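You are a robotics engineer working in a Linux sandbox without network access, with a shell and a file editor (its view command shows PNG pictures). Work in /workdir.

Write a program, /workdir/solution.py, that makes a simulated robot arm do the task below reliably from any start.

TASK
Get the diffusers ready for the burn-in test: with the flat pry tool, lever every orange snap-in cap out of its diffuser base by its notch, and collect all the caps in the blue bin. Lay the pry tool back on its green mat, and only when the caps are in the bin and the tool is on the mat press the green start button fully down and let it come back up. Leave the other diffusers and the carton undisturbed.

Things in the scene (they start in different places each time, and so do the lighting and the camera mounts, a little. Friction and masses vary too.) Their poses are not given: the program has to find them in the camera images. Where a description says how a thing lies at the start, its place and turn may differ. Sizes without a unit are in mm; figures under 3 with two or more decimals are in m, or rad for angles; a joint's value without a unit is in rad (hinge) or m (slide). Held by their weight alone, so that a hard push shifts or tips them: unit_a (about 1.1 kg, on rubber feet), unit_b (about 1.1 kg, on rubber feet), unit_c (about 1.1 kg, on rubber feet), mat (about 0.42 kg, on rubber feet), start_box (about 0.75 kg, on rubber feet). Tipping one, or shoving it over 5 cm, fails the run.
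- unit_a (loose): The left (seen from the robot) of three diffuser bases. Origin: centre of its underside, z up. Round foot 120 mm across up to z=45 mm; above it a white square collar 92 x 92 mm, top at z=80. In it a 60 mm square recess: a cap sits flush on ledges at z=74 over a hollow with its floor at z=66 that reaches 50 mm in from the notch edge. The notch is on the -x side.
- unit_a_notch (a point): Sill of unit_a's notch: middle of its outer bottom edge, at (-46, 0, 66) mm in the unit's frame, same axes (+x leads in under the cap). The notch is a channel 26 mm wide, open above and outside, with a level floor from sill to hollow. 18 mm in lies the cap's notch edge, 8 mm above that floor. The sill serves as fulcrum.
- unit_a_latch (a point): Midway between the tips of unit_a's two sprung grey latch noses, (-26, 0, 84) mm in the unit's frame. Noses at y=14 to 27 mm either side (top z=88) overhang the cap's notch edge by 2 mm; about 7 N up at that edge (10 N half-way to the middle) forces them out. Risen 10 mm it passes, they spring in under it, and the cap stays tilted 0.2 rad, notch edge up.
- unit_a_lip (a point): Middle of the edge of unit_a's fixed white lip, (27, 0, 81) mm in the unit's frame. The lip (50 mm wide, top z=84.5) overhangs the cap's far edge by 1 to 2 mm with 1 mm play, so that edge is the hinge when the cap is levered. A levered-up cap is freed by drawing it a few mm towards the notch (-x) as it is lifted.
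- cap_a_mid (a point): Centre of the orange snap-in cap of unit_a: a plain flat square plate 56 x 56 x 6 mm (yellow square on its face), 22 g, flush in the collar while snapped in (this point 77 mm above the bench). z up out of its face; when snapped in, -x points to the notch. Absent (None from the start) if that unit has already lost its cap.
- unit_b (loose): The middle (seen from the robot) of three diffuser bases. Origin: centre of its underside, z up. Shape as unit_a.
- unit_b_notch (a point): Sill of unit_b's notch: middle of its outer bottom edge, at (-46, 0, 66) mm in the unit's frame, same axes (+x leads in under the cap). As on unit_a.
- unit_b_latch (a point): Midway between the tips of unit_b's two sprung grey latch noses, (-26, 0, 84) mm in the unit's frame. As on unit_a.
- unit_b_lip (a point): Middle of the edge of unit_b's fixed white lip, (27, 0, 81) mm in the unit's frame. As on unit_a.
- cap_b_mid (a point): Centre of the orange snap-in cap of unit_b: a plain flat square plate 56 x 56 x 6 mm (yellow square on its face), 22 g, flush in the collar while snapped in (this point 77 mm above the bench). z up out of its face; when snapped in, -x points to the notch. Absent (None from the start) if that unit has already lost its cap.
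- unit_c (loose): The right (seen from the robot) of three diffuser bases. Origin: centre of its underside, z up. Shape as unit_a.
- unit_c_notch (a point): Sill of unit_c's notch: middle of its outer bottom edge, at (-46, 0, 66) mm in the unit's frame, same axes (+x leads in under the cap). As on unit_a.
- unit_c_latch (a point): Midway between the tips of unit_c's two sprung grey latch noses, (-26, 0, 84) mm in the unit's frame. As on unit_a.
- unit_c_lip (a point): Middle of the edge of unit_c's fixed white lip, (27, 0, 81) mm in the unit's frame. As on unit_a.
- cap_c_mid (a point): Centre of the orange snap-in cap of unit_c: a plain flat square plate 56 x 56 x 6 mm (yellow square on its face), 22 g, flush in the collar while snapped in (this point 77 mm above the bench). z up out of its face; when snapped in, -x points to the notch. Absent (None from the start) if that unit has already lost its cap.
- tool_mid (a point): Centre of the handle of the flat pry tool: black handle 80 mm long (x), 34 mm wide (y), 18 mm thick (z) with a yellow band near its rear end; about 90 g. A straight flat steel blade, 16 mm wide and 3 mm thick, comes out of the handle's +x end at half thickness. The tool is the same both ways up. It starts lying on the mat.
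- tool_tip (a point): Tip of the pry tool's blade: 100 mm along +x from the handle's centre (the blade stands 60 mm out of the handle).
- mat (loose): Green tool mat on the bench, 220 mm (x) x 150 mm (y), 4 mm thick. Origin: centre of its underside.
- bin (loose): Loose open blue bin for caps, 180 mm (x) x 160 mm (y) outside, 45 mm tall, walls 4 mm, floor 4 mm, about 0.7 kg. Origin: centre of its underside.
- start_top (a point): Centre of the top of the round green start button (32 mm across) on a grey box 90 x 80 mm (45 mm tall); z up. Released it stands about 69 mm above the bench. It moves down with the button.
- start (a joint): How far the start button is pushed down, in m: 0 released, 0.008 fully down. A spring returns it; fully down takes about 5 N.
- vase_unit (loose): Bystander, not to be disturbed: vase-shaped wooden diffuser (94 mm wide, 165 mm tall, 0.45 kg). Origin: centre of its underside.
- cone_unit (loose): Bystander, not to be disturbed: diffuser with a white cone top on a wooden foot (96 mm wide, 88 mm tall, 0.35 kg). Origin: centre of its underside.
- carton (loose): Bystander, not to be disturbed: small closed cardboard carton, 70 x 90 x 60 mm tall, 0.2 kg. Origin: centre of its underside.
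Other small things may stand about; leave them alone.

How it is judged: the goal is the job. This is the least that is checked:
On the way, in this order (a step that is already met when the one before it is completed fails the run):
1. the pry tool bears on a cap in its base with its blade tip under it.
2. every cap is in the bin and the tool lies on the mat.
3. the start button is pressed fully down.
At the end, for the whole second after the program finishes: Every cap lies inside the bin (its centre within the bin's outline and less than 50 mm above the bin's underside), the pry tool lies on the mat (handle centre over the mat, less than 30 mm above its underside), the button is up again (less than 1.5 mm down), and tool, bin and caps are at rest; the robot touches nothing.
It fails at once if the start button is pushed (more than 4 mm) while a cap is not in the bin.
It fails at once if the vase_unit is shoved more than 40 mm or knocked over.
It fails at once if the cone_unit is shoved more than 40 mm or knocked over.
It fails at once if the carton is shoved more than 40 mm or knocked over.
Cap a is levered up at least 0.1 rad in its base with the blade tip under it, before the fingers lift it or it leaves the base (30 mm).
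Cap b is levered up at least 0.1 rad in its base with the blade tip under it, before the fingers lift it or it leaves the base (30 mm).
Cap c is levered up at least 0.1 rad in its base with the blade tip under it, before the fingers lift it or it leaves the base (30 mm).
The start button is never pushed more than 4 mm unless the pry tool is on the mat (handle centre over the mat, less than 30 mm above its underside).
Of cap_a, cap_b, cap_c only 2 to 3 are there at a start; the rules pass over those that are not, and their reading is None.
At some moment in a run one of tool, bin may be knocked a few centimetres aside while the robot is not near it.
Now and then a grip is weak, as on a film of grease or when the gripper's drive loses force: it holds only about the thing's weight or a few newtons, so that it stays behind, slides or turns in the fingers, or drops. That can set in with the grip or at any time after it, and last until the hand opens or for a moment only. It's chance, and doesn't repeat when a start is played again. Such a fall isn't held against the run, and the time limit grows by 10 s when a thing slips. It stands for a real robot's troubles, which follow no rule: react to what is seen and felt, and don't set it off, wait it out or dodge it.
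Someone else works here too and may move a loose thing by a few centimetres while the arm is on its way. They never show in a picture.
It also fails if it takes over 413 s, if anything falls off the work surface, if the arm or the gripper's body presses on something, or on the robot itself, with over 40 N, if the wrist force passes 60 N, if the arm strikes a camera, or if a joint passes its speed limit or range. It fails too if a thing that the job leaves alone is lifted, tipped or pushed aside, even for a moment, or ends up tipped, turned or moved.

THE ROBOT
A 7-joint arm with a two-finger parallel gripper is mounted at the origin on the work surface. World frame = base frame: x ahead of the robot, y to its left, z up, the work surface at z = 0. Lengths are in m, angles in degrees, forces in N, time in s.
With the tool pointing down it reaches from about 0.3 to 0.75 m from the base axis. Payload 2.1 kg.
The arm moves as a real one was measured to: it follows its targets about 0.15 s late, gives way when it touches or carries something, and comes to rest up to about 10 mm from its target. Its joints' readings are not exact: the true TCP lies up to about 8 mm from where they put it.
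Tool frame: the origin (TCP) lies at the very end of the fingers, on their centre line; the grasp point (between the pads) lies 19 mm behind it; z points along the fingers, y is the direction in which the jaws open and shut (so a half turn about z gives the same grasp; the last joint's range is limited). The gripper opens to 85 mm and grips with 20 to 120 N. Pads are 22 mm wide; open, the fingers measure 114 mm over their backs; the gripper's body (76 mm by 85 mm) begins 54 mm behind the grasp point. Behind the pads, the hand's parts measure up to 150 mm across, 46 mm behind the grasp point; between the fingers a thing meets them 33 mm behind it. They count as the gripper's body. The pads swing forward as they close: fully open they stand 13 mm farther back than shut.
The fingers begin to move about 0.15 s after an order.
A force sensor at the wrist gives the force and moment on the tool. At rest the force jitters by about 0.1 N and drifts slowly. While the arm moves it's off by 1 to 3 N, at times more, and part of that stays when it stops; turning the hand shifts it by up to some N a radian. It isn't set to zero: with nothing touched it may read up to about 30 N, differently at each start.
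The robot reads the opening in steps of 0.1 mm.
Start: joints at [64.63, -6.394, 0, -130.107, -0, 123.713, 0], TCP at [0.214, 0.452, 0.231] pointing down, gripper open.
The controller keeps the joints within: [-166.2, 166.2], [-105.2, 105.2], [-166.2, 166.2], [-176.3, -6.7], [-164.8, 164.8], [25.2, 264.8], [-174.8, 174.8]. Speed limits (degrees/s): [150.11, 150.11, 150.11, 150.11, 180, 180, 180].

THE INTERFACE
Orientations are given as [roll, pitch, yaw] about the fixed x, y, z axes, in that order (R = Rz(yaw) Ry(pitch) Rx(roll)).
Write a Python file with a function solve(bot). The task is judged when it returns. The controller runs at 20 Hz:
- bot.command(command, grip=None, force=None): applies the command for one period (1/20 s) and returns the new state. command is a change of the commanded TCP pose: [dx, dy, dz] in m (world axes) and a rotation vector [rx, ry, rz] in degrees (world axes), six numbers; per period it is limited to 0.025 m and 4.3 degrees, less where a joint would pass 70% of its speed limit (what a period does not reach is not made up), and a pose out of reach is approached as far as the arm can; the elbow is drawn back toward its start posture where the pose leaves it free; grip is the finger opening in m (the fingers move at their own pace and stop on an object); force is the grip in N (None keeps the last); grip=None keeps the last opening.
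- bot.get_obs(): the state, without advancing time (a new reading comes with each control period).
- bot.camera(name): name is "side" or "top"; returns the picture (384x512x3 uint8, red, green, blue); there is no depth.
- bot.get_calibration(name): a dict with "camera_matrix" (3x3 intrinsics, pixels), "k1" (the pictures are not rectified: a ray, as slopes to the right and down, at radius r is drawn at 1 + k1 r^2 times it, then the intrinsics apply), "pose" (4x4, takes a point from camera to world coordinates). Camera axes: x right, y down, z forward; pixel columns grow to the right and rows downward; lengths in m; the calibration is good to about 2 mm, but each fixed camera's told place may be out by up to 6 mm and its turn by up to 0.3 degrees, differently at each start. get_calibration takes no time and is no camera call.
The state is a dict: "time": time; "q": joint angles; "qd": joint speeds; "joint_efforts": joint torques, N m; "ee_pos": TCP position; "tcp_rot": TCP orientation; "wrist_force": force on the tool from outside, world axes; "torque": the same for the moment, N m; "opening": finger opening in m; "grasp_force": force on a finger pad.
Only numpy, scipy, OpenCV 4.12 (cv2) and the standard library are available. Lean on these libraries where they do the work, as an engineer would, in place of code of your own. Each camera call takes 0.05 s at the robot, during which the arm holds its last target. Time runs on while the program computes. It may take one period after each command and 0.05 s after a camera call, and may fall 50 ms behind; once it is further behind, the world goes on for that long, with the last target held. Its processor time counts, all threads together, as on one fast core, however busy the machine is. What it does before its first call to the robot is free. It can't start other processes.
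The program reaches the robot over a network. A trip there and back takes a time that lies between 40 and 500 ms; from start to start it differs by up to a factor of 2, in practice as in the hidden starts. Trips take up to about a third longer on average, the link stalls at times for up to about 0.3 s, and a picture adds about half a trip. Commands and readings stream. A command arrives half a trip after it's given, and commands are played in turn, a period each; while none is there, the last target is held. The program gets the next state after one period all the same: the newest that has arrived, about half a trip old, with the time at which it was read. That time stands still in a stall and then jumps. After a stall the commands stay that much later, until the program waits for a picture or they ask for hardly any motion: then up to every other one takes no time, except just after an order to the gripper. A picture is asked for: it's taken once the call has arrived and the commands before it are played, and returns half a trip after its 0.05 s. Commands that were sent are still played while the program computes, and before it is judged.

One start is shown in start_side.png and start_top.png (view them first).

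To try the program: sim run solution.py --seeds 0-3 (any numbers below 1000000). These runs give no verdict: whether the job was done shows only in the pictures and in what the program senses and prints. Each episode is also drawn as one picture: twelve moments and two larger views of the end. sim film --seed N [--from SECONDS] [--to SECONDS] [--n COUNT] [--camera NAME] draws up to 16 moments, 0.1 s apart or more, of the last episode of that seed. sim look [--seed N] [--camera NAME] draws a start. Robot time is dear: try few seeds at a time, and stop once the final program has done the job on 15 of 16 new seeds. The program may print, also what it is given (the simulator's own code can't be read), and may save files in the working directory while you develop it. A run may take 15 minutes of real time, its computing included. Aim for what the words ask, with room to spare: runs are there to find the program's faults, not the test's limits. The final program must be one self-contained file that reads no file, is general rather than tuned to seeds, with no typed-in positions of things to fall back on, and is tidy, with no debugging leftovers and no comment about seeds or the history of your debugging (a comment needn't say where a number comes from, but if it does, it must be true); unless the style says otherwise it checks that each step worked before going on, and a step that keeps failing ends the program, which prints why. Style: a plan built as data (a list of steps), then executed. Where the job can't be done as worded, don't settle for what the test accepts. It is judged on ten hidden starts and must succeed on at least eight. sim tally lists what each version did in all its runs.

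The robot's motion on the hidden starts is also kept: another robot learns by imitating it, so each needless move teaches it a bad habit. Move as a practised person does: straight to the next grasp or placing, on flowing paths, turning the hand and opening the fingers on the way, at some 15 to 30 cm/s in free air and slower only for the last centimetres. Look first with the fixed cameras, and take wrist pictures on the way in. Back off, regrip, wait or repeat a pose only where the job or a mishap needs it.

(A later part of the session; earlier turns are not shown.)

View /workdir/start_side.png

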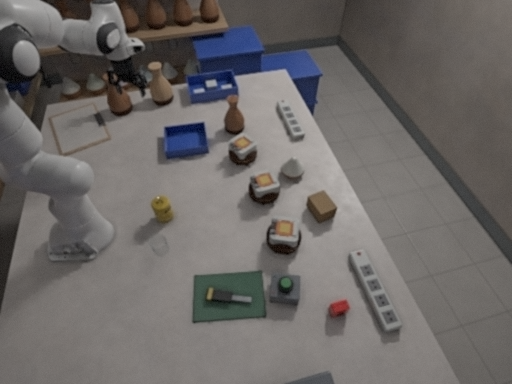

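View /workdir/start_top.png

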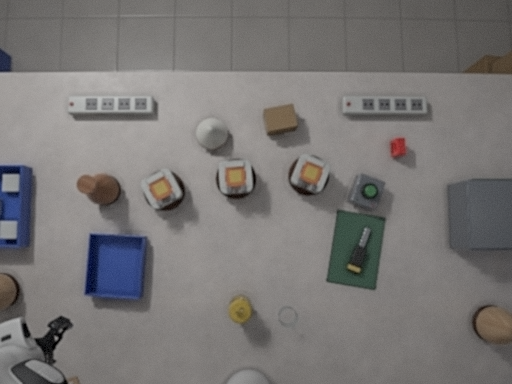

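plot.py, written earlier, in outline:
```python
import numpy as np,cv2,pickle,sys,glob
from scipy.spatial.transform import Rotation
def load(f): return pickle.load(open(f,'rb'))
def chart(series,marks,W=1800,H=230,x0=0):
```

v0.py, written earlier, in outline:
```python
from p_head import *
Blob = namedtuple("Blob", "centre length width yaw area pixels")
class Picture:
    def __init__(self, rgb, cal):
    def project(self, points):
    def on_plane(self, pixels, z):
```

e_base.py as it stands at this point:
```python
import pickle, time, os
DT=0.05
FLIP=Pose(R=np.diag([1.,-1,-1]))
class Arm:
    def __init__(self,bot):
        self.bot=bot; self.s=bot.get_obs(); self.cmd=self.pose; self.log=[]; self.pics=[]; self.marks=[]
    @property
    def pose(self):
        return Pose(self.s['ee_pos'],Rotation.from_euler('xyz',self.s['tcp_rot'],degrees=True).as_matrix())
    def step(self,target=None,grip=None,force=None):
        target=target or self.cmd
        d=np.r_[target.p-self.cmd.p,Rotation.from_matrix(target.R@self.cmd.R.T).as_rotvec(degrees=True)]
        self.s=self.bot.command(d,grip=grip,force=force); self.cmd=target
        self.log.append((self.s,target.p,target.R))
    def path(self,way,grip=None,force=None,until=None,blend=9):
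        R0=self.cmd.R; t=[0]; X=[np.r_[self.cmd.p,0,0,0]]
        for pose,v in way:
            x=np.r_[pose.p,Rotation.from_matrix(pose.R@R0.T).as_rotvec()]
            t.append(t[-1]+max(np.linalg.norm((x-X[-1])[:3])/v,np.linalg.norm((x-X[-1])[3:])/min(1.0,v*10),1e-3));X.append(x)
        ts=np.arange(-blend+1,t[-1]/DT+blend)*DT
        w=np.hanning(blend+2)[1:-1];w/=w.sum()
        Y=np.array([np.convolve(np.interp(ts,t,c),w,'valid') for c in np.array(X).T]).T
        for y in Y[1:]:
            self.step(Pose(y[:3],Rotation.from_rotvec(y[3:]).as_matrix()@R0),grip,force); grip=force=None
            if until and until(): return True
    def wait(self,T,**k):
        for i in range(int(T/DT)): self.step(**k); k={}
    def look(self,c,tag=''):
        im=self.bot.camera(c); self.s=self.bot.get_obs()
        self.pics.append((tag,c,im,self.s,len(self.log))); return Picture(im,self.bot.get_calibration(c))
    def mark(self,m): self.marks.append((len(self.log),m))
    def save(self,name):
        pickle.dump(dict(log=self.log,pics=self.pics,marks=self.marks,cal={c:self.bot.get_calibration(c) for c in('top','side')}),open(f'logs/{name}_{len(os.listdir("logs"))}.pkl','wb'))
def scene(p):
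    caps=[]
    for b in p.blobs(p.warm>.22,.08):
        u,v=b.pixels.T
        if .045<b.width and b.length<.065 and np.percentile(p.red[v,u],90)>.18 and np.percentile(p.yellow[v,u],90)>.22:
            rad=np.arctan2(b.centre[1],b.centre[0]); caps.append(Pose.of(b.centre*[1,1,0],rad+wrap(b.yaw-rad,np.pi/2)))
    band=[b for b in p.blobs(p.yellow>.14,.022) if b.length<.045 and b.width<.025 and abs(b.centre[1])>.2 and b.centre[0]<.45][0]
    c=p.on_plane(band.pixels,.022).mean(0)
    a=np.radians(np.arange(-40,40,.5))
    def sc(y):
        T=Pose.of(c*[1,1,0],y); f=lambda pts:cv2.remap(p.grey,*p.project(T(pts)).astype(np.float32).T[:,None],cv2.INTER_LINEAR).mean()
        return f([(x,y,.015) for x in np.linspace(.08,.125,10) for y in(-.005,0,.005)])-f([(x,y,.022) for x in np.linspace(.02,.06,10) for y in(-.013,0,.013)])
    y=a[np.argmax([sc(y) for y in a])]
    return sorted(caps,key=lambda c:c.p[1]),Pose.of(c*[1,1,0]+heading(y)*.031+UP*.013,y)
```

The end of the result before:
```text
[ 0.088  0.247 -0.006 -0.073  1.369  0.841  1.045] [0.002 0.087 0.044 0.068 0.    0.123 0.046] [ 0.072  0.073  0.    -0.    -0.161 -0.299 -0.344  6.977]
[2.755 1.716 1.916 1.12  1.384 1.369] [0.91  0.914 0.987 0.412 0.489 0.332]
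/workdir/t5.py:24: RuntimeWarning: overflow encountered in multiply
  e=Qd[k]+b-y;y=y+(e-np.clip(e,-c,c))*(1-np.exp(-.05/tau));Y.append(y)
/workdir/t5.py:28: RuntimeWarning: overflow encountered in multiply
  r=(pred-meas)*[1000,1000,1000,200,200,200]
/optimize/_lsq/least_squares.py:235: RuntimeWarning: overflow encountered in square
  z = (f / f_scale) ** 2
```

```bash
cd /workdir; cat > p_arm.py <<'E'
# ---------------------------------------------------------------- the arm

DT = 0.05
LINKS = [(0, 0.333, 0), (0, 0, -90), (0, 0.316, 90), (0.0825, 0, 90),
         (-0.0825, 0.384, -90), (0, 0, 90), (0.088, 0, 90)]  # modified Denavit-Hartenberg a, d, alpha
HAND_LENGTH = 0.2804
DEAD_BAND = np.radians([0.08, 0.22, 0.05, 0.08, 0.9, 0.8, 0.4])  # how far friction keeps each joint behind
ELBOW_PULL = 0.03 * np.array([0, 1, 1, 1, 1, 1, 0])  # the controller's pull to the start posture, per period
HAND_DOWN = Pose(R=np.diag([1.0, -1.0, -1.0]))


def jacobian(q):
    frame, origins, axes = Pose(), [], []
    for (a, d, alpha), angle in zip(LINKS, q):
        c, s = np.cos(np.radians(alpha)), np.sin(np.radians(alpha))
        frame = frame @ Pose([a, 0, 0], [[1, 0, 0], [0, c, -s], [0, s, c]]) @ Pose.of([0, 0, d], angle)
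        origins.append(frame.p)
        axes.append(frame.R[:, 2])
    return np.vstack([np.cross(axes, frame([0, 0, HAND_LENGTH]) - origins).T, np.transpose(axes)])


def twist(a, b):
    """Shift and rotation vector from pose a to pose b, in world axes."""
    return np.r_[b.p - a.p, Rotation.from_matrix(b.R @ a.R.T).as_rotvec()]


def twisted(pose, change):
    return Pose(pose.p + change[:3], Rotation.from_rotvec(change[3:]).as_matrix() @ pose.R)


class Arm:
    """Streams smooth paths, making up for joint friction and for what error remains."""

    def __init__(self, bot):
        self.bot = bot
        self.state = bot.get_obs()
        self.start_q = np.radians(self.state["q"])
        self.goal = self.sent = self.pose
        self.goals = deque([self.goal] * 30, maxlen=30)
        self.forces = deque([self.state["wrist_force"]] * 6, maxlen=6)
        self.lag = 8  # periods from a command to the reading that shows its effect
        self.drive = np.zeros(7)  # the way each joint was last driven, -1 to 1
        self.trim = np.zeros(3)
        self.point = np.zeros(3)  # the point in the hand's frame that the trim holds on course
        self.zero = self.state["wrist_force"]
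        self.order = {}

    @property
    def pose(self):
        turn = Rotation.from_euler("xyz", self.state["tcp_rot"], degrees=True)
        return Pose(self.state["ee_pos"], turn.as_matrix())

    @property
    def force(self):
        return self.state["wrist_force"] - self.zero

    def tare(self):
        self.zero = np.median(self.forces, axis=0)

    def grip(self, opening, force=None):
        """The order goes out with the next command."""
        self.order = dict(grip=opening, force=force)

    def step(self, goal, trim=(1, 1, 1)):
        q = np.radians(self.state["q"])
        J = jacobian(q)
        pull = ELBOW_PULL * (self.start_q - q)
        dq = pull + np.linalg.pinv(J) @ (twist(self.goal, goal) - J @ pull)
        self.drive = np.clip(self.drive + np.clip(dq / (0.3 * DEAD_BAND), -0.6, 0.6), -1, 1)

        due = np.array([g(self.point) for g in self.goals])[-self.lag - 3:-self.lag + 2]
        errors = due - self.pose(self.point)
        if np.linalg.norm(due[-1] - due[0]) < 0.07 * 4 * DT:
            error = errors[np.argmin(np.linalg.norm(errors, axis=1))]
            self.trim = np.clip(self.trim + 0.65 / self.lag * error * trim, -0.012, 0.012)
        else:
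            self.trim *= 0.9

        target = twisted(goal, J @ (DEAD_BAND * self.drive)).shifted(self.trim)
        change = twist(self.sent, target)
        change[:3] *= min(1, 0.024 / (np.linalg.norm(change[:3]) + 1e-12))
        change[3:] *= min(1, np.radians(4.2) / (np.linalg.norm(change[3:]) + 1e-12))
        self.state = self.bot.command(np.r_[change[:3], np.degrees(change[3:])], **self.order)
        self.sent, self.goal, self.order = twisted(self.sent, change), goal, {}
        self.goals.append(goal)
        self.forces.append(self.state["wrist_force"])

    def move(self, *way, until=None, trim=(1, 1, 1), blend=9):
        """Follow (pose, speed) waypoints with rounded corners; True if until() cut the move short."""
        start, times, knots = self.goal, [0.0], [np.zeros(6)]
        for pose, speed in way:
            knot = twist(start, pose)
            shift, turn = np.linalg.norm((knot - knots[-1]).reshape(2, 3), axis=1)
            times.append(times[-1] + max(shift / speed, turn / min(1.1, 8 * speed), 1e-3))
            knots.append(knot)
        ticks = np.arange(2 - blend, times[-1] / DT + blend) * DT
        window = np.hanning(blend + 2)[1:-1]
        path = [np.convolve(np.interp(ticks, times, k), window / window.sum(), "valid") for k in np.transpose(knots)]
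        for change in np.transpose(path):
            self.step(twisted(start, change), trim)
            if until and until():
                return True
        return False

    def hold(self, periods, until=None, trim=(1, 1, 1)):
        for _ in range(periods):
            if until and until():
                return True
            self.step(self.goal, trim)
        return bool(until and until())

E
cat > e_log.py <<'E'
import pickle, os
LOG=dict(log=[],pics=[],marks=[])
_step=Arm.step
def step(self,goal,*a,**k):
    _step(self,goal,*a,**k); LOG['log'].append((self.state,goal.p,goal.R,self.trim.copy()))
Arm.step=step
def mark(m): LOG['marks'].append((len(LOG['log']),m))
def save(bot,name):
    LOG['cal']={c:bot.get_calibration(c) for c in('top','side')}
    f=f'logs/{name}_{len(os.listdir("logs"))}.pkl';pickle.dump(LOG,open(f,'wb'));print(f)
np.set_printoptions(precision=4,suppress=True,linewidth=200)
E
(sed -n '/^def scene/,$p' e_base.py; cat <<'E'
def solve(bot):
    A=Arm(bot)
    def look(c,tag):
        im=bot.camera(c);A.state=bot.get_obs();LOG['pics'].append((tag,c,im,A.state,len(LOG['log'])));return Picture(im,bot.get_calibration(c))
    def both(tag): look('top',tag);look('side',tag)
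    try:
        caps,tool=scene(look('top','start'));look('side','start')
        print([(c.p,np.degrees(c.yaw)) for c in caps],tool.p,np.degrees(tool.yaw))
        g=tool@Pose.of([-.005,0,0],0,np.radians(12))@HAND_DOWN
        for attempt in range(3):
            A.grip(.06)
            A.move(*([(g.shifted(UP*.19),.28)] if attempt==0 else []),(g.shifted(UP*.04),.2));mark('above');A.hold(6)
            both('above');A.tare()
            touch=lambda f:(lambda:A.force[2]>f)
            A.move((g,.06),(g.shifted(-UP*.03),.015),until=touch(3),trim=(1,1,0));mark('touch')
            z=A.pose.p[2];print('touch z',z)
            A.grip(0,120)
            A.move((Pose([*g.p[:2],z+.005],g.R),.05));A.hold(12);mark('closed')
            print(A.state['opening'],A.pose.p,A.goal.p)
            hold=Pose(tool.p+np.r_[A.pose.p[:2]-g.p[:2],0]@tool.R[:,1]*tool.R[:,1],tool.R).inv()@A.pose
            both('grasp')
            A.move((A.goal.shifted(UP*.1),.2));A.hold(8);mark('lifted')
            if A.state['opening']>.025 and A.state['grasp_force']>60: break
        both('lifted')
        blade=Pose([.1,0,-.0015]).inv()@hold;A.point=blade.inv().p
        def at(c,x,z,rise,y=0): return c@Pose.of([x,y,z],0,np.radians(rise))@blade
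        tip=lambda c:c.inv()(A.pose(A.point))
        for k,c in enumerate(caps):
            A.move((at(c,-.06,.105,-2),.25),(at(c,-.038,.096,-2),.1));A.hold(8);mark('hover')
            both('hover');A.tare();print('hover',tip(c))
            A.move((at(c,-.038,.055,-2),.012),until=touch(2),trim=(1,1,0));mark('touch')
            t=tip(c);print('tip',t);z=t[2]
            if z>.074: 
                A.move((at(c,-.06,.11,-2),.1));continue
            A.move((at(c,-.038,z+.004,-2),.03));A.hold(8);both('in')
            ys=[]
            for sgn in(1,-1):
                A.tare();A.move((at(c,-.038,z+.004,-2,sgn*.016),.008),until=lambda:-sgn*A.force@c.R[:,1]>2,trim=(1,0,1));ys.append(tip(c)[1]);mark('wall')
                A.move((at(c,-.038,z+.004,-2,ys[-1]-sgn*.003),.03));A.hold(8)
            y=np.mean(ys);print('walls',ys);LOG.setdefault('truth',[]).append((k,y,z))
            A.move((at(c,-.038,z+.002,-2,y),.03));A.tare();mark('slide')
            if A.move((at(c,-.003,z+.001,-2,y),.03),until=lambda:-A.force@c.R[:,0]>6): print('blocked',tip(c));break
            mark('lever')
            def lev(a,dz): return c@Pose.of([-.046,y,z+dz],0,np.radians(a))@Pose([.043,0,0])@blade
            A.move(*[(lev(a,dz),.025) for a,dz in((0,0),(7,-.002),(14,-.004),(21,-.003))],trim=(0,0,0));A.hold(10,trim=(0,0,0));mark('top')
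            both('levered')
            A.move((lev(8,.001),.06),(at(c,-.05,z+.004,0,y),.06),(at(c,-.06,.105,-2),.15))
        A.hold(8);both('end')
    finally: save(bot,'e2')
E
) > e2.py
(cat p_head.py; tail -n +2 v0.py; cat p_arm.py e_log.py e2.py) > exp.py; sim run exp.py --seeds 0;  python3 plot.py $(ls -t logs/*|head -1)
cat > crops.py <<'E'
from plot import *
from v0 import *
d=load(sys.argv[1]);tags=sys.argv[2].split(',') if len(sys.argv)>2 else None
T=[]
for tag,c,im,s,i in d['pics']:
    if tags and tag not in tags: continue
    p=Picture(im,d['cal'][c]);u,v=np.clip(p.project(s['ee_pos']+[.06,0,0]).astype(int),45,[512-45,384-45])
    t=cv2.resize(im[v-45:v+45,u-45:u+45],None,fx=3.3,fy=3.3,interpolation=cv2.INTER_CUBIC);cv2.putText(t,f'{tag} {i}',(2,12),0,.45,(255,0,0));T.append(t)
while len(T)%6:T.append(T[0]*0)
cv2.imwrite('v2.png',np.vstack([np.hstack(T[k:k+6]) for k in range(0,len(T),6)])[...,::-1])
E
python3 crops.py $(ls -t logs/*|head -1)
```

View /workdir/v.png

View /workdir/v2.png

```text
seed 0: ran (76.48 s, 0.07 s of it while the program computed)
  peaks (forces smoothed over 0.04 s; joint_speed as a share of its limit): {'wrist_N': 18.6, 'joint_speed': 0.52}
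  printed:
    [(array([ 0.5942, -0.1748,  0.    ]), np.float64(-1.5307006835937498)), (array([0.6039, 0.019 , 0.    ]), np.float64(-0.4071121215820231)), (array([0.5937, 0.2715, 0.    ]), np.float64(26.595298767089854))] [ 0.4014 -0.3104  0.013 ] 24.000000000000004
    touch z 0.004581386784285279
    0.033915 [ 0.403  -0.3157  0.0087] [ 0.3969 -0.3125  0.0096]
    hover [-0.0408  0.0014  0.0963]
    tip [-0.0365 -0.0006  0.0673]
    walls [np.float64(0.0023988465430417327), np.float64(-0.005921792283864996)]
    hover [-0.0413  0.001   0.0951]
    tip [-0.0362  0.0002  0.0672]
    walls [np.float64(0.007332795389328916), np.float64(-0.0033717129000899494)]
    hover [-0.0387 -0.0016  0.0961]
    tip [-0.0361  0.0002  0.0678]
    walls [np.float64(0.0050671425245176135), np.float64(-0.005395597945768656)]
    logs/e2_1.pkl
seed 0 drawn, picture: /workdir/pics/film_4_0.png
1 run
[(80, 'above'), (126, 'touch'), (152, 'closed'), (178, 'lifted'), (211, 'hover'), (273, 'touch'), (324, 'wall'), (393, 'wall'), (428, 'slide'), (460, 'lever'), (519, 'top'), (596, 'hover'), (657, 'touch'), (711, 'wall'), (770, 'wall'), (803, 'slide'), (835, 'lever'), (894, 'top'), (970, 'hover'), (1029, 'touch'), (1069, 'wall'), (1122, 'wall'), (1154, 'slide'), (1186, 'lever'), (1245, 'top')]
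```

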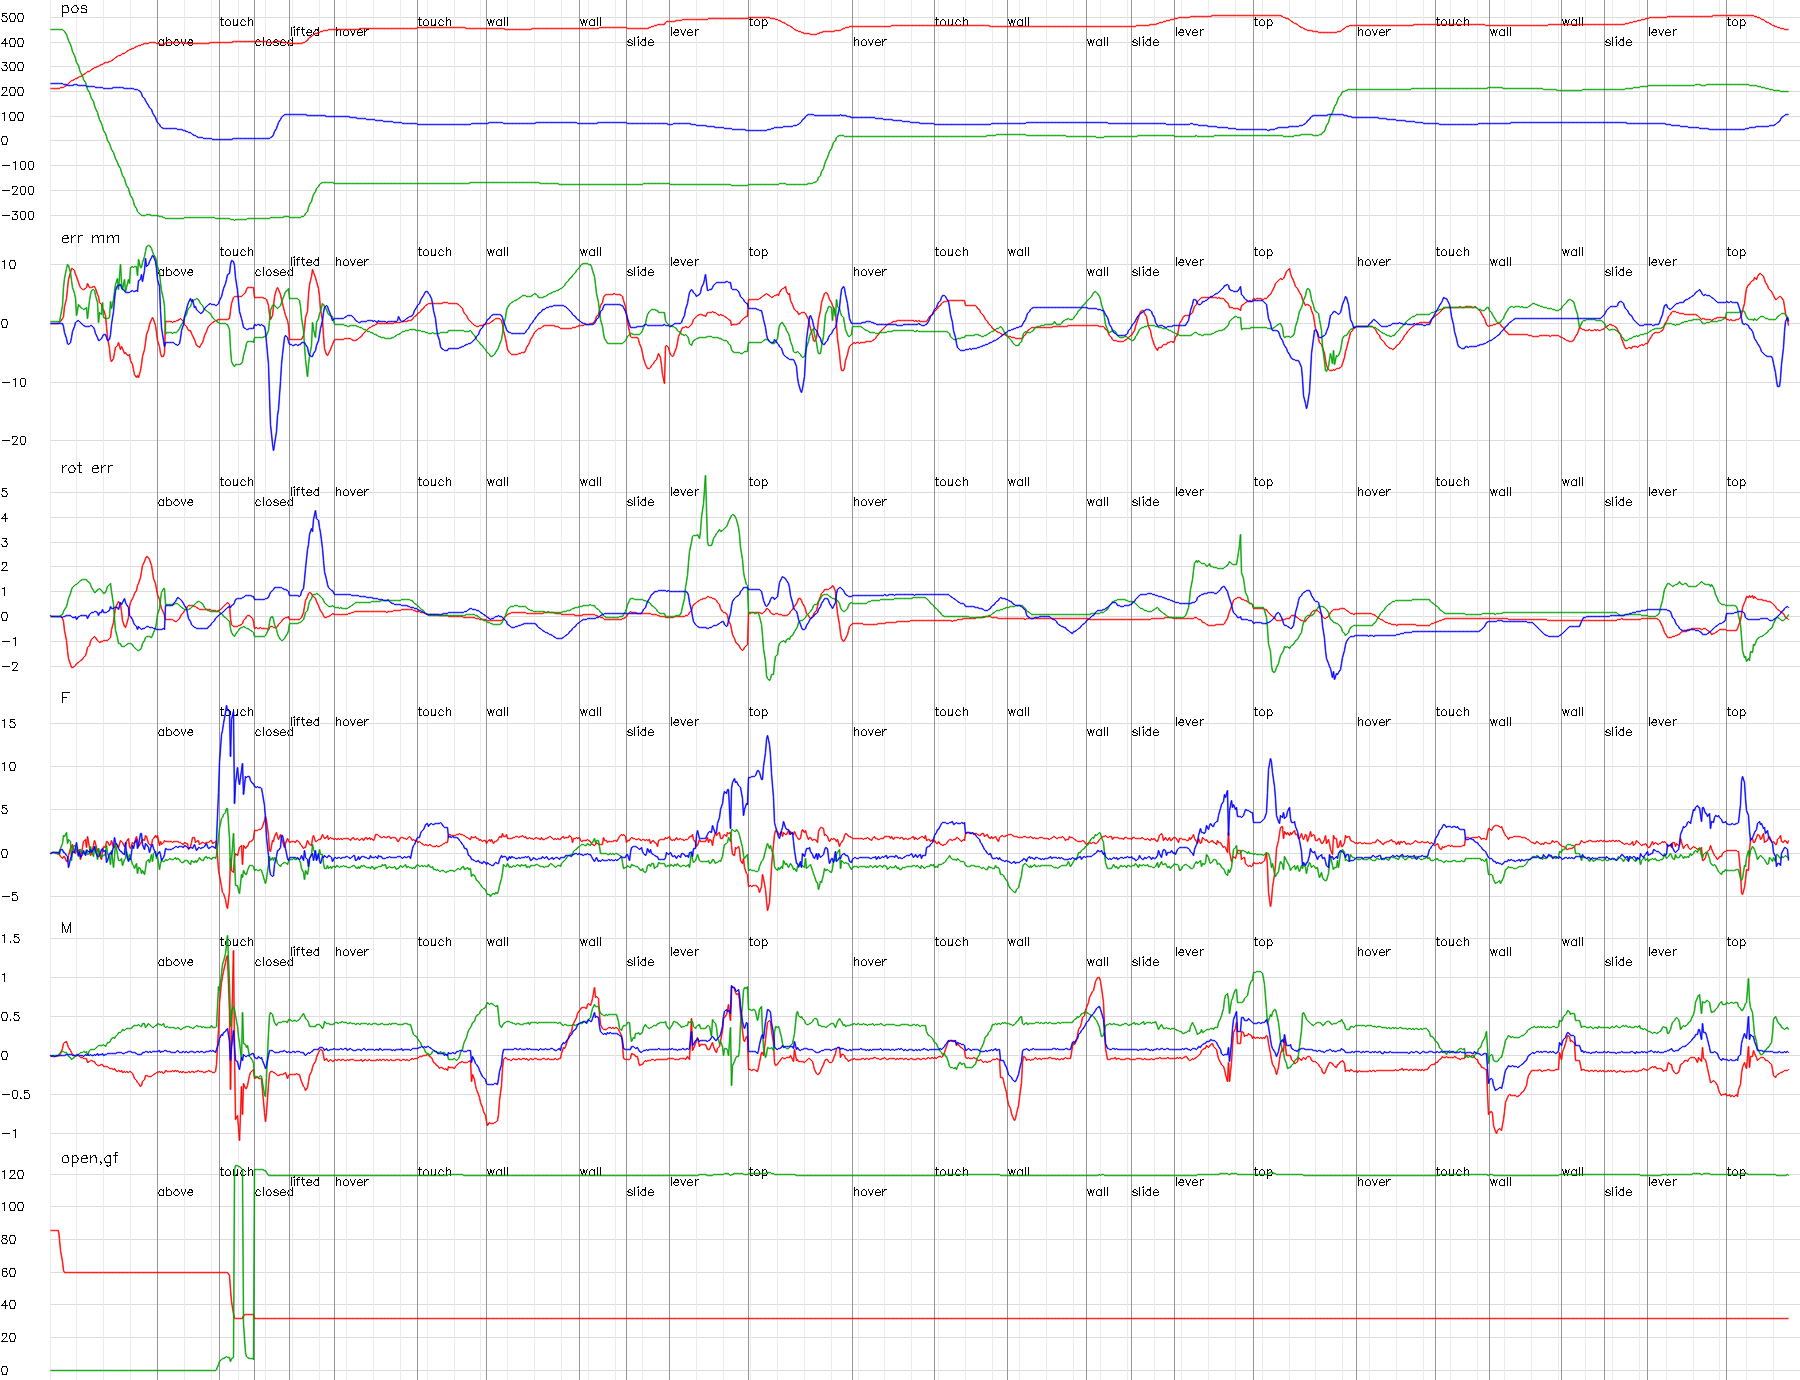

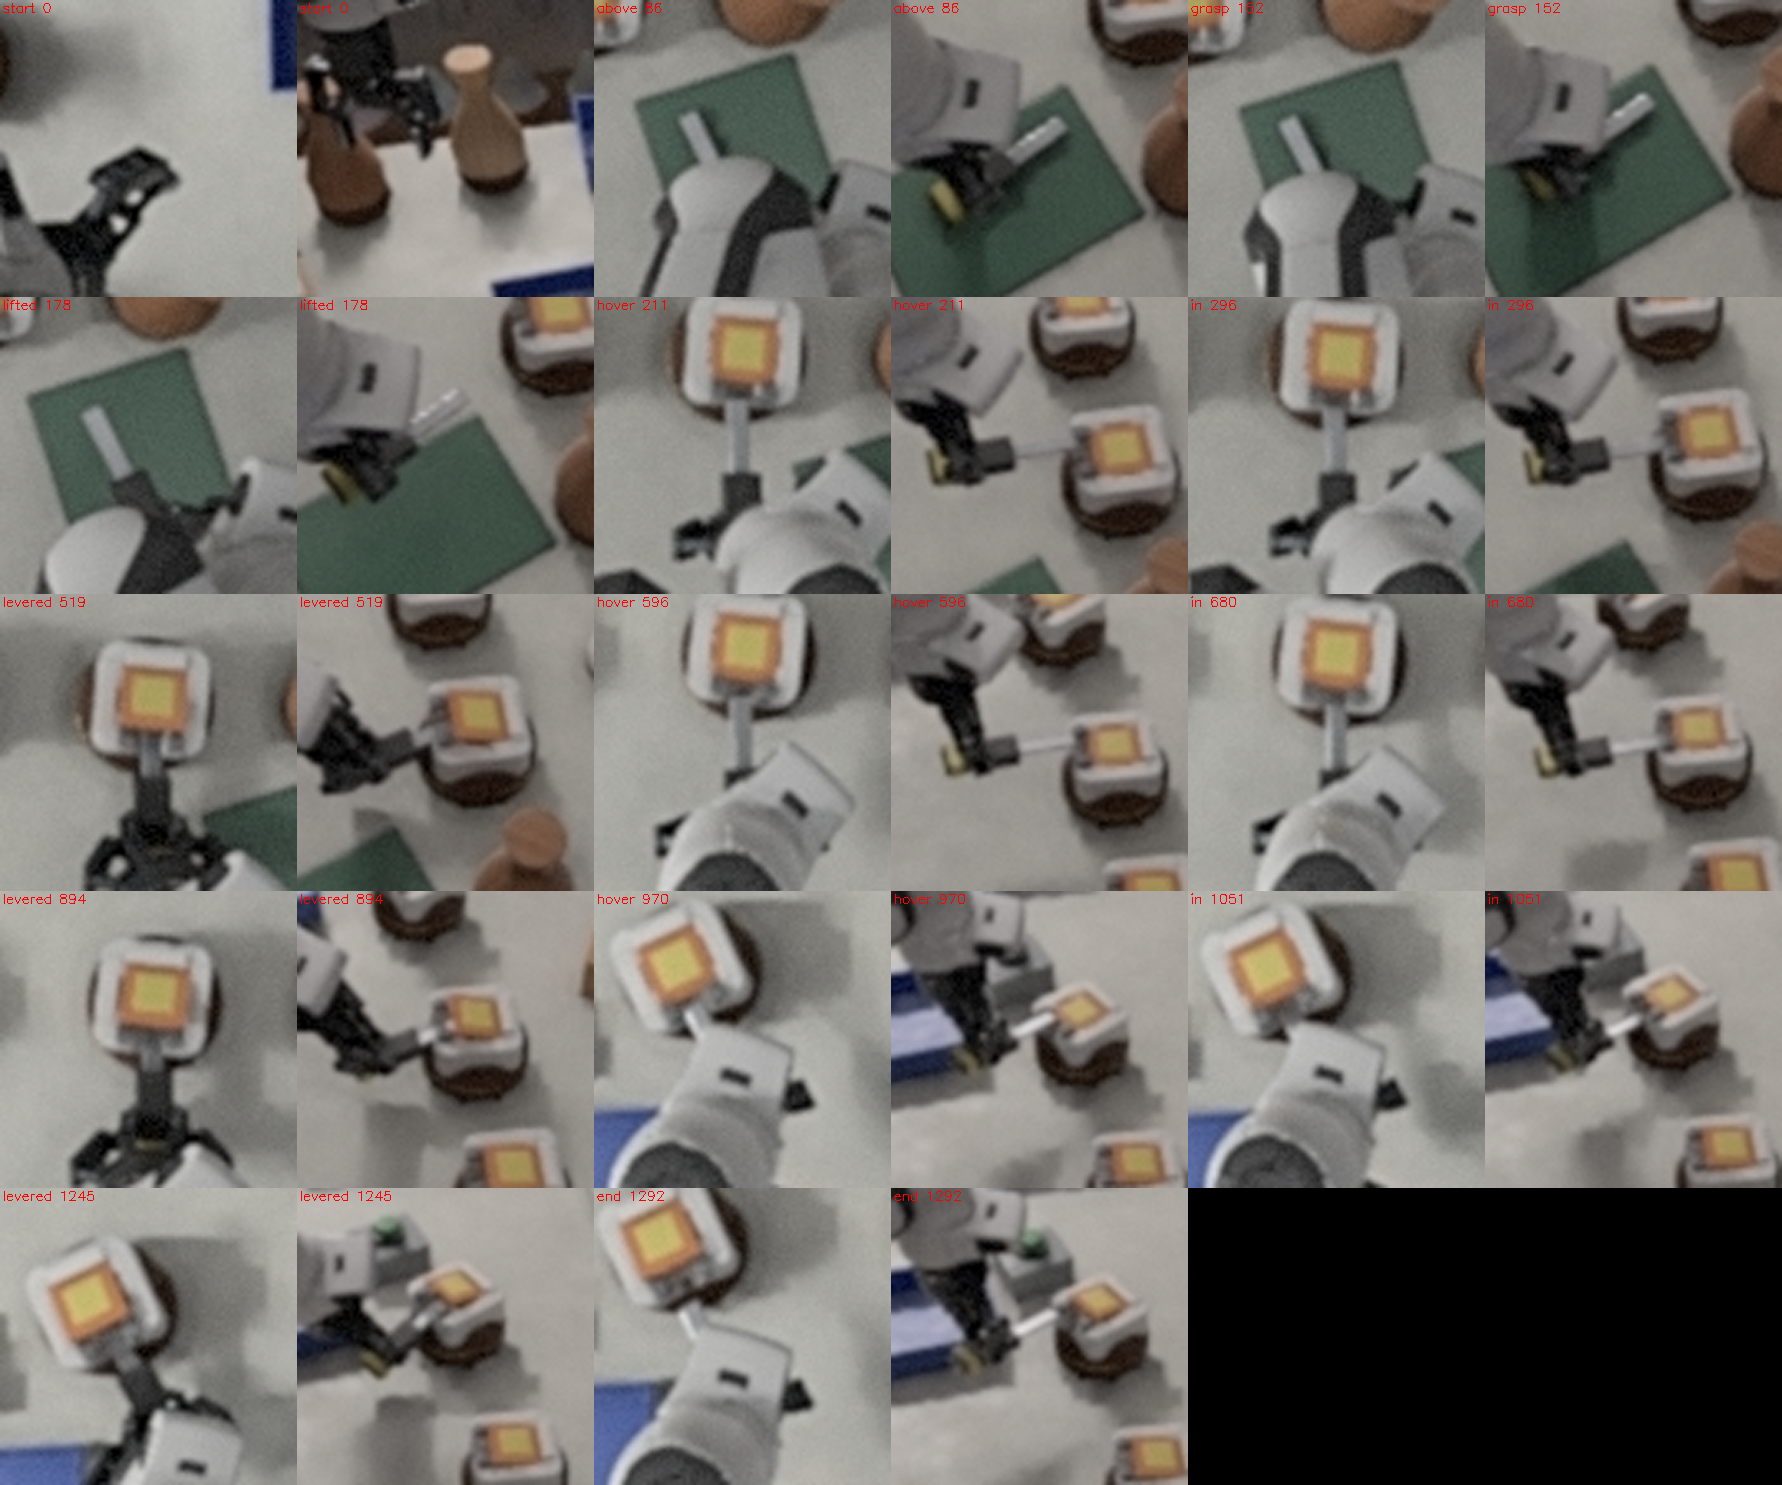

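```bash
cd /workdir; python3 - <<'E'
s=open('p_arm.py').read()
old=s[s.index('def jacobian'):s.index('def twist(')]
new='''def link_frames(q):
    frames = [Pose()]
    for (a, d, alpha), angle in zip(LINKS, q):
        c, s = np.cos(np.radians(alpha)), np.sin(np.radians(alpha))
        frames.append(frames[-1] @ Pose([a, 0, 0], [[1, 0, 0], [0, c, -s], [0, s, c]]) @ Pose.of([0, 0, d], angle))
    return frames


def jacobian(q):
    frames = link_frames(q)[1:]
    axes = np.array([f.R[:, 2] for f in frames])
    levers = frames[-1]([0, 0, HAND_LENGTH]) - [f.p for f in frames]
    return np.vstack([np.cross(axes, levers).T, axes.T])


def arm_outline(state):
    """Capsules (end, end, radius) that cover the arm and the hand."""
    frames = link_frames(np.radians(state["q"]))
    finger = 500 * state["opening"] + 7
    capsules = [(0, (0, 0, 50), (0, 0, 330), 85), (2, (0, 0, -65), (0, 0, 65), 68),
                (2, (0, 0, 0), (0, -270, 0), 66), (3, (0, 0, -60), (82, 40, 0), 66),
                (4, (0, 0, -55), (0, 0, 55), 62), (4, (0, 0, 20), (-82, 90, 0), 64),
                (5, (0, 0, -290), (0, 10, -200), 60), (5, (0, 40, -200), (0, 85, -60), 46),
                (5, (0, 82, 0), (0, 20, 0), 54), (6, (0, 0, 10), (88, 0, 0), 48),
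                (7, (0, 0, -40), (0, 0, 90), 48), (7, (25, 60, 80), (60, 25, 80), 30),
                (7, (0, 0, 110), (0, 0, 185), 42)]
    for side in (-1, 1):
        capsules += [(7, (0, side * 30, 190), (0, side * (finger + 14), 222), 19),
                     (7, (0, side * (finger + 8), 225), (0, side * finger, 270), 12)]
    return [(*frames[i](np.array([a, b]) / 1000), r / 1000) for i, a, b, r in capsules]


'''
open('p_arm.py','w').write(s.replace(old,new))
E
cat > p_vis.py <<'E'
# ---------------------------------------------------------------- pictures

Blob = namedtuple("Blob", "pose length width pixels")


class Camera:
    def __init__(self, calibration):
        self.focal, self.centre = np.diag(calibration["camera_matrix"])[:2], calibration["camera_matrix"][:2, 2]
        self.k1 = calibration["k1"]
        self.pose = Pose(calibration["pose"][:3, 3], calibration["pose"][:3, :3])

    def project(self, points):
        local = (points - self.pose.p) @ self.pose.R
        slopes = local[..., :2] / local[..., 2:]
        return slopes * (1 + self.k1 * (slopes**2).sum(-1, keepdims=True)) * self.focal + self.centre

    def on_plane(self, pixels, z):
        drawn = slopes = (pixels - self.centre) / self.focal
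        for _ in range(4):
            slopes = drawn / (1 + self.k1 * (slopes**2).sum(-1, keepdims=True))
        rays = np.concatenate([slopes, np.ones_like(slopes[..., :1])], -1) @ self.pose.R.T
        return self.pose.p + rays * (z - self.pose.p[2]) / rays[..., 2:]


class Picture:
    """A picture balanced so that the bench is (1, 1, 1), with its colour contrasts and what the arm leaves in view."""

    def __init__(self, rgb, camera, state):
        self.camera = camera
        hidden = np.zeros(rgb.shape[:2], np.uint8)
        for a, b, radius in arm_outline(state):
            ends = np.linspace(a, b, 8)
            depths = (ends - camera.pose.p) @ camera.pose.R[:, 2]
            for centre, depth in zip(camera.project(ends), depths):
                cv2.circle(hidden, np.rint(centre).astype(int), round(radius * camera.focal[0] / depth), 1, -1)
        self.seen = (1 - hidden).astype(np.float32)
        bench = np.array([(r * np.cos(a), r * np.sin(a), 0) for r in np.linspace(0.3, 0.7, 20)
                          for a in np.linspace(-0.8, 0.8, 30)])
        white = np.median(self.sample(rgb, bench)[self.sample(self.seen, bench) > 0.5], axis=0)
        self.rgb = rgb.astype(np.float32) / white.astype(np.float32)
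        r, g, b = cv2.split(cv2.GaussianBlur(self.rgb, (0, 0), 0.7))
        self.grey, self.warm, self.red = (r + g + b) / 3, r - b, r - g
        self.yellow, self.green, self.blue = np.minimum(r, g) - b, g - np.maximum(r, b), b - np.maximum(r, g)

    def sample(self, image, points):
        """The image's values where the given world points appear."""
        uv = self.camera.project(points).astype(np.float32)
        values = cv2.remap(image, uv.reshape(-1, uv.shape[-2], 2), None, cv2.INTER_LINEAR)
        return values.reshape(points.shape[:-1] + image.shape[2:])

    def blobs(self, mask, z, least=8):
        """The mask's patches within the arm's reach, measured as rectangles at height z."""
        _, labels, stats, _ = cv2.connectedComponentsWithStats((mask * self.seen).astype(np.uint8))
        found = []
        for label, (x, y, w, h, area) in enumerate(stats):
            if label == 0 or area < least:
                continue
            pixels = np.argwhere(labels[y:y + h, x:x + w] == label)[:, ::-1] + (x, y)
            points = self.camera.on_plane(pixels, z)[:, :2]
            centre, size, angle = cv2.minAreaRect((1000 * points).astype(np.float32))
            pose = Pose.of([centre[0] / 1000, centre[1] / 1000, z], np.radians(angle + 90 * (size[0] < size[1])))
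            if 0.15 < np.hypot(*pose.p[:2]) < 0.85 and pose.p[0] > 0.1:
                found.append(Blob(pose, max(size) / 1000, min(size) / 1000, (pixels[:, 1], pixels[:, 0])))
        return found

    def pixels_on(self, corners):
        """The pixels (column, row) in view within the outline of the given points."""
        mask = np.zeros(self.seen.shape, np.uint8)
        cv2.fillConvexPoly(mask, cv2.convexHull(np.rint(self.camera.project(corners)).astype(np.int32)), 1)
        return np.argwhere(mask * self.seen)[:, ::-1]

    def cover(self, corners, pixels):
        """How much of each pixel the convex body with these corners covers, blurred as the lens does."""
        uv = self.camera.project(corners)
        hull = uv[cv2.convexHull(uv.astype(np.float32), returnPoints=False).ravel()]
        edges = np.roll(hull, -1, axis=0) - hull
        normals = edges[:, ::-1] * [-1, 1] / (np.linalg.norm(edges, axis=1, keepdims=True) + 1e-9)
        depth = pixels @ normals.T - (hull * normals).sum(1)
        return expit(depth.min(1) / 0.5)


def nudged(pose, change):
    """The pose shifted along its heading, to its left and up, then turned and raised at the nose."""
    flat = Pose.of(pose.p, pose.yaw)
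    return Pose.of(flat(change[:3]), pose.yaw + change[3], pose.rise + change[4])


def fit_model(views, parts, window, guess, spread, colours):
    """Refine a pose by drawing the parts (front first) and matching them to the pictures, their colours being free.

    window: the region compared; spread: how far (x, y, z, yaw, rise) may be out, 0 to hold one fixed;
    colours: mixes red, green and blue into the channels compared.
    Returns the pose and the share of the pictures' variation that it explains."""
    spread = np.array(spread, float)
    free = spread > 0
    data = [(view, view.pixels_on(guess(window))) for view in views]
    data = [(view, px, view.rgb[px[:, 1], px[:, 0]] @ colours) for view, px in data if len(px) > 30]
    if not data:
        return guess, 0.0

    def pose_for(x):
        change = np.zeros(5)
        change[free] = (x - 1) * spread[free]
        return nudged(guess, change)

    def residuals(x):
        pose, out = pose_for(x), [0.2 * (x - 1)]
        for view, pixels, values in data:
            rest, layers = np.ones(len(pixels)), []
            for part in parts:
                layers.append(rest * view.cover(pose(part), pixels))
                rest = rest - layers[-1]
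            basis = np.column_stack(layers + [rest, rest[:, None] * (pixels - pixels.mean(0)) / 20])
            weights = np.linalg.solve(basis.T @ basis + 1e-3 * np.eye(basis.shape[1]), basis.T @ values)
            out.append((basis @ weights - values).ravel())
        return np.concatenate(out)

    best = least_squares(residuals, np.ones(free.sum()), diff_step=0.01, xtol=3e-3, ftol=1e-3, max_nfev=12)
    variation = sum(((values - values.mean(0))**2).sum() for _, _, values in data)
    return pose_for(best.x), 1 - (best.fun[free.sum():]**2).sum() / variation

E
cat > t6.py <<'E'
exec(open('p_head.py').read()+open('p_arm.py').read()+open('p_vis.py').read())
from plot import load
d=load('logs/e2_1.pkl');C={c:Camera(d['cal'][c]) for c in d['cal']}
T=[]
for k in (0,1,2,3,8,9,12,13,20,21,24,25):
    tag,c,im,s,i=d['pics'][k];p=Picture(im,C[c],s);im=im.copy()
    cv2.drawContours(im,cv2.findContours((1-p.seen).astype(np.uint8),cv2.RETR_LIST,cv2.CHAIN_APPROX_NONE)[0],-1,(255,0,0),1);T.append(im)
cv2.imwrite('v2.png',np.vstack([np.hstack(T[k:k+4]) for k in (0,4,8)])[...,::-1])
E
python3 t6.py
```

View /workdir/v2.png

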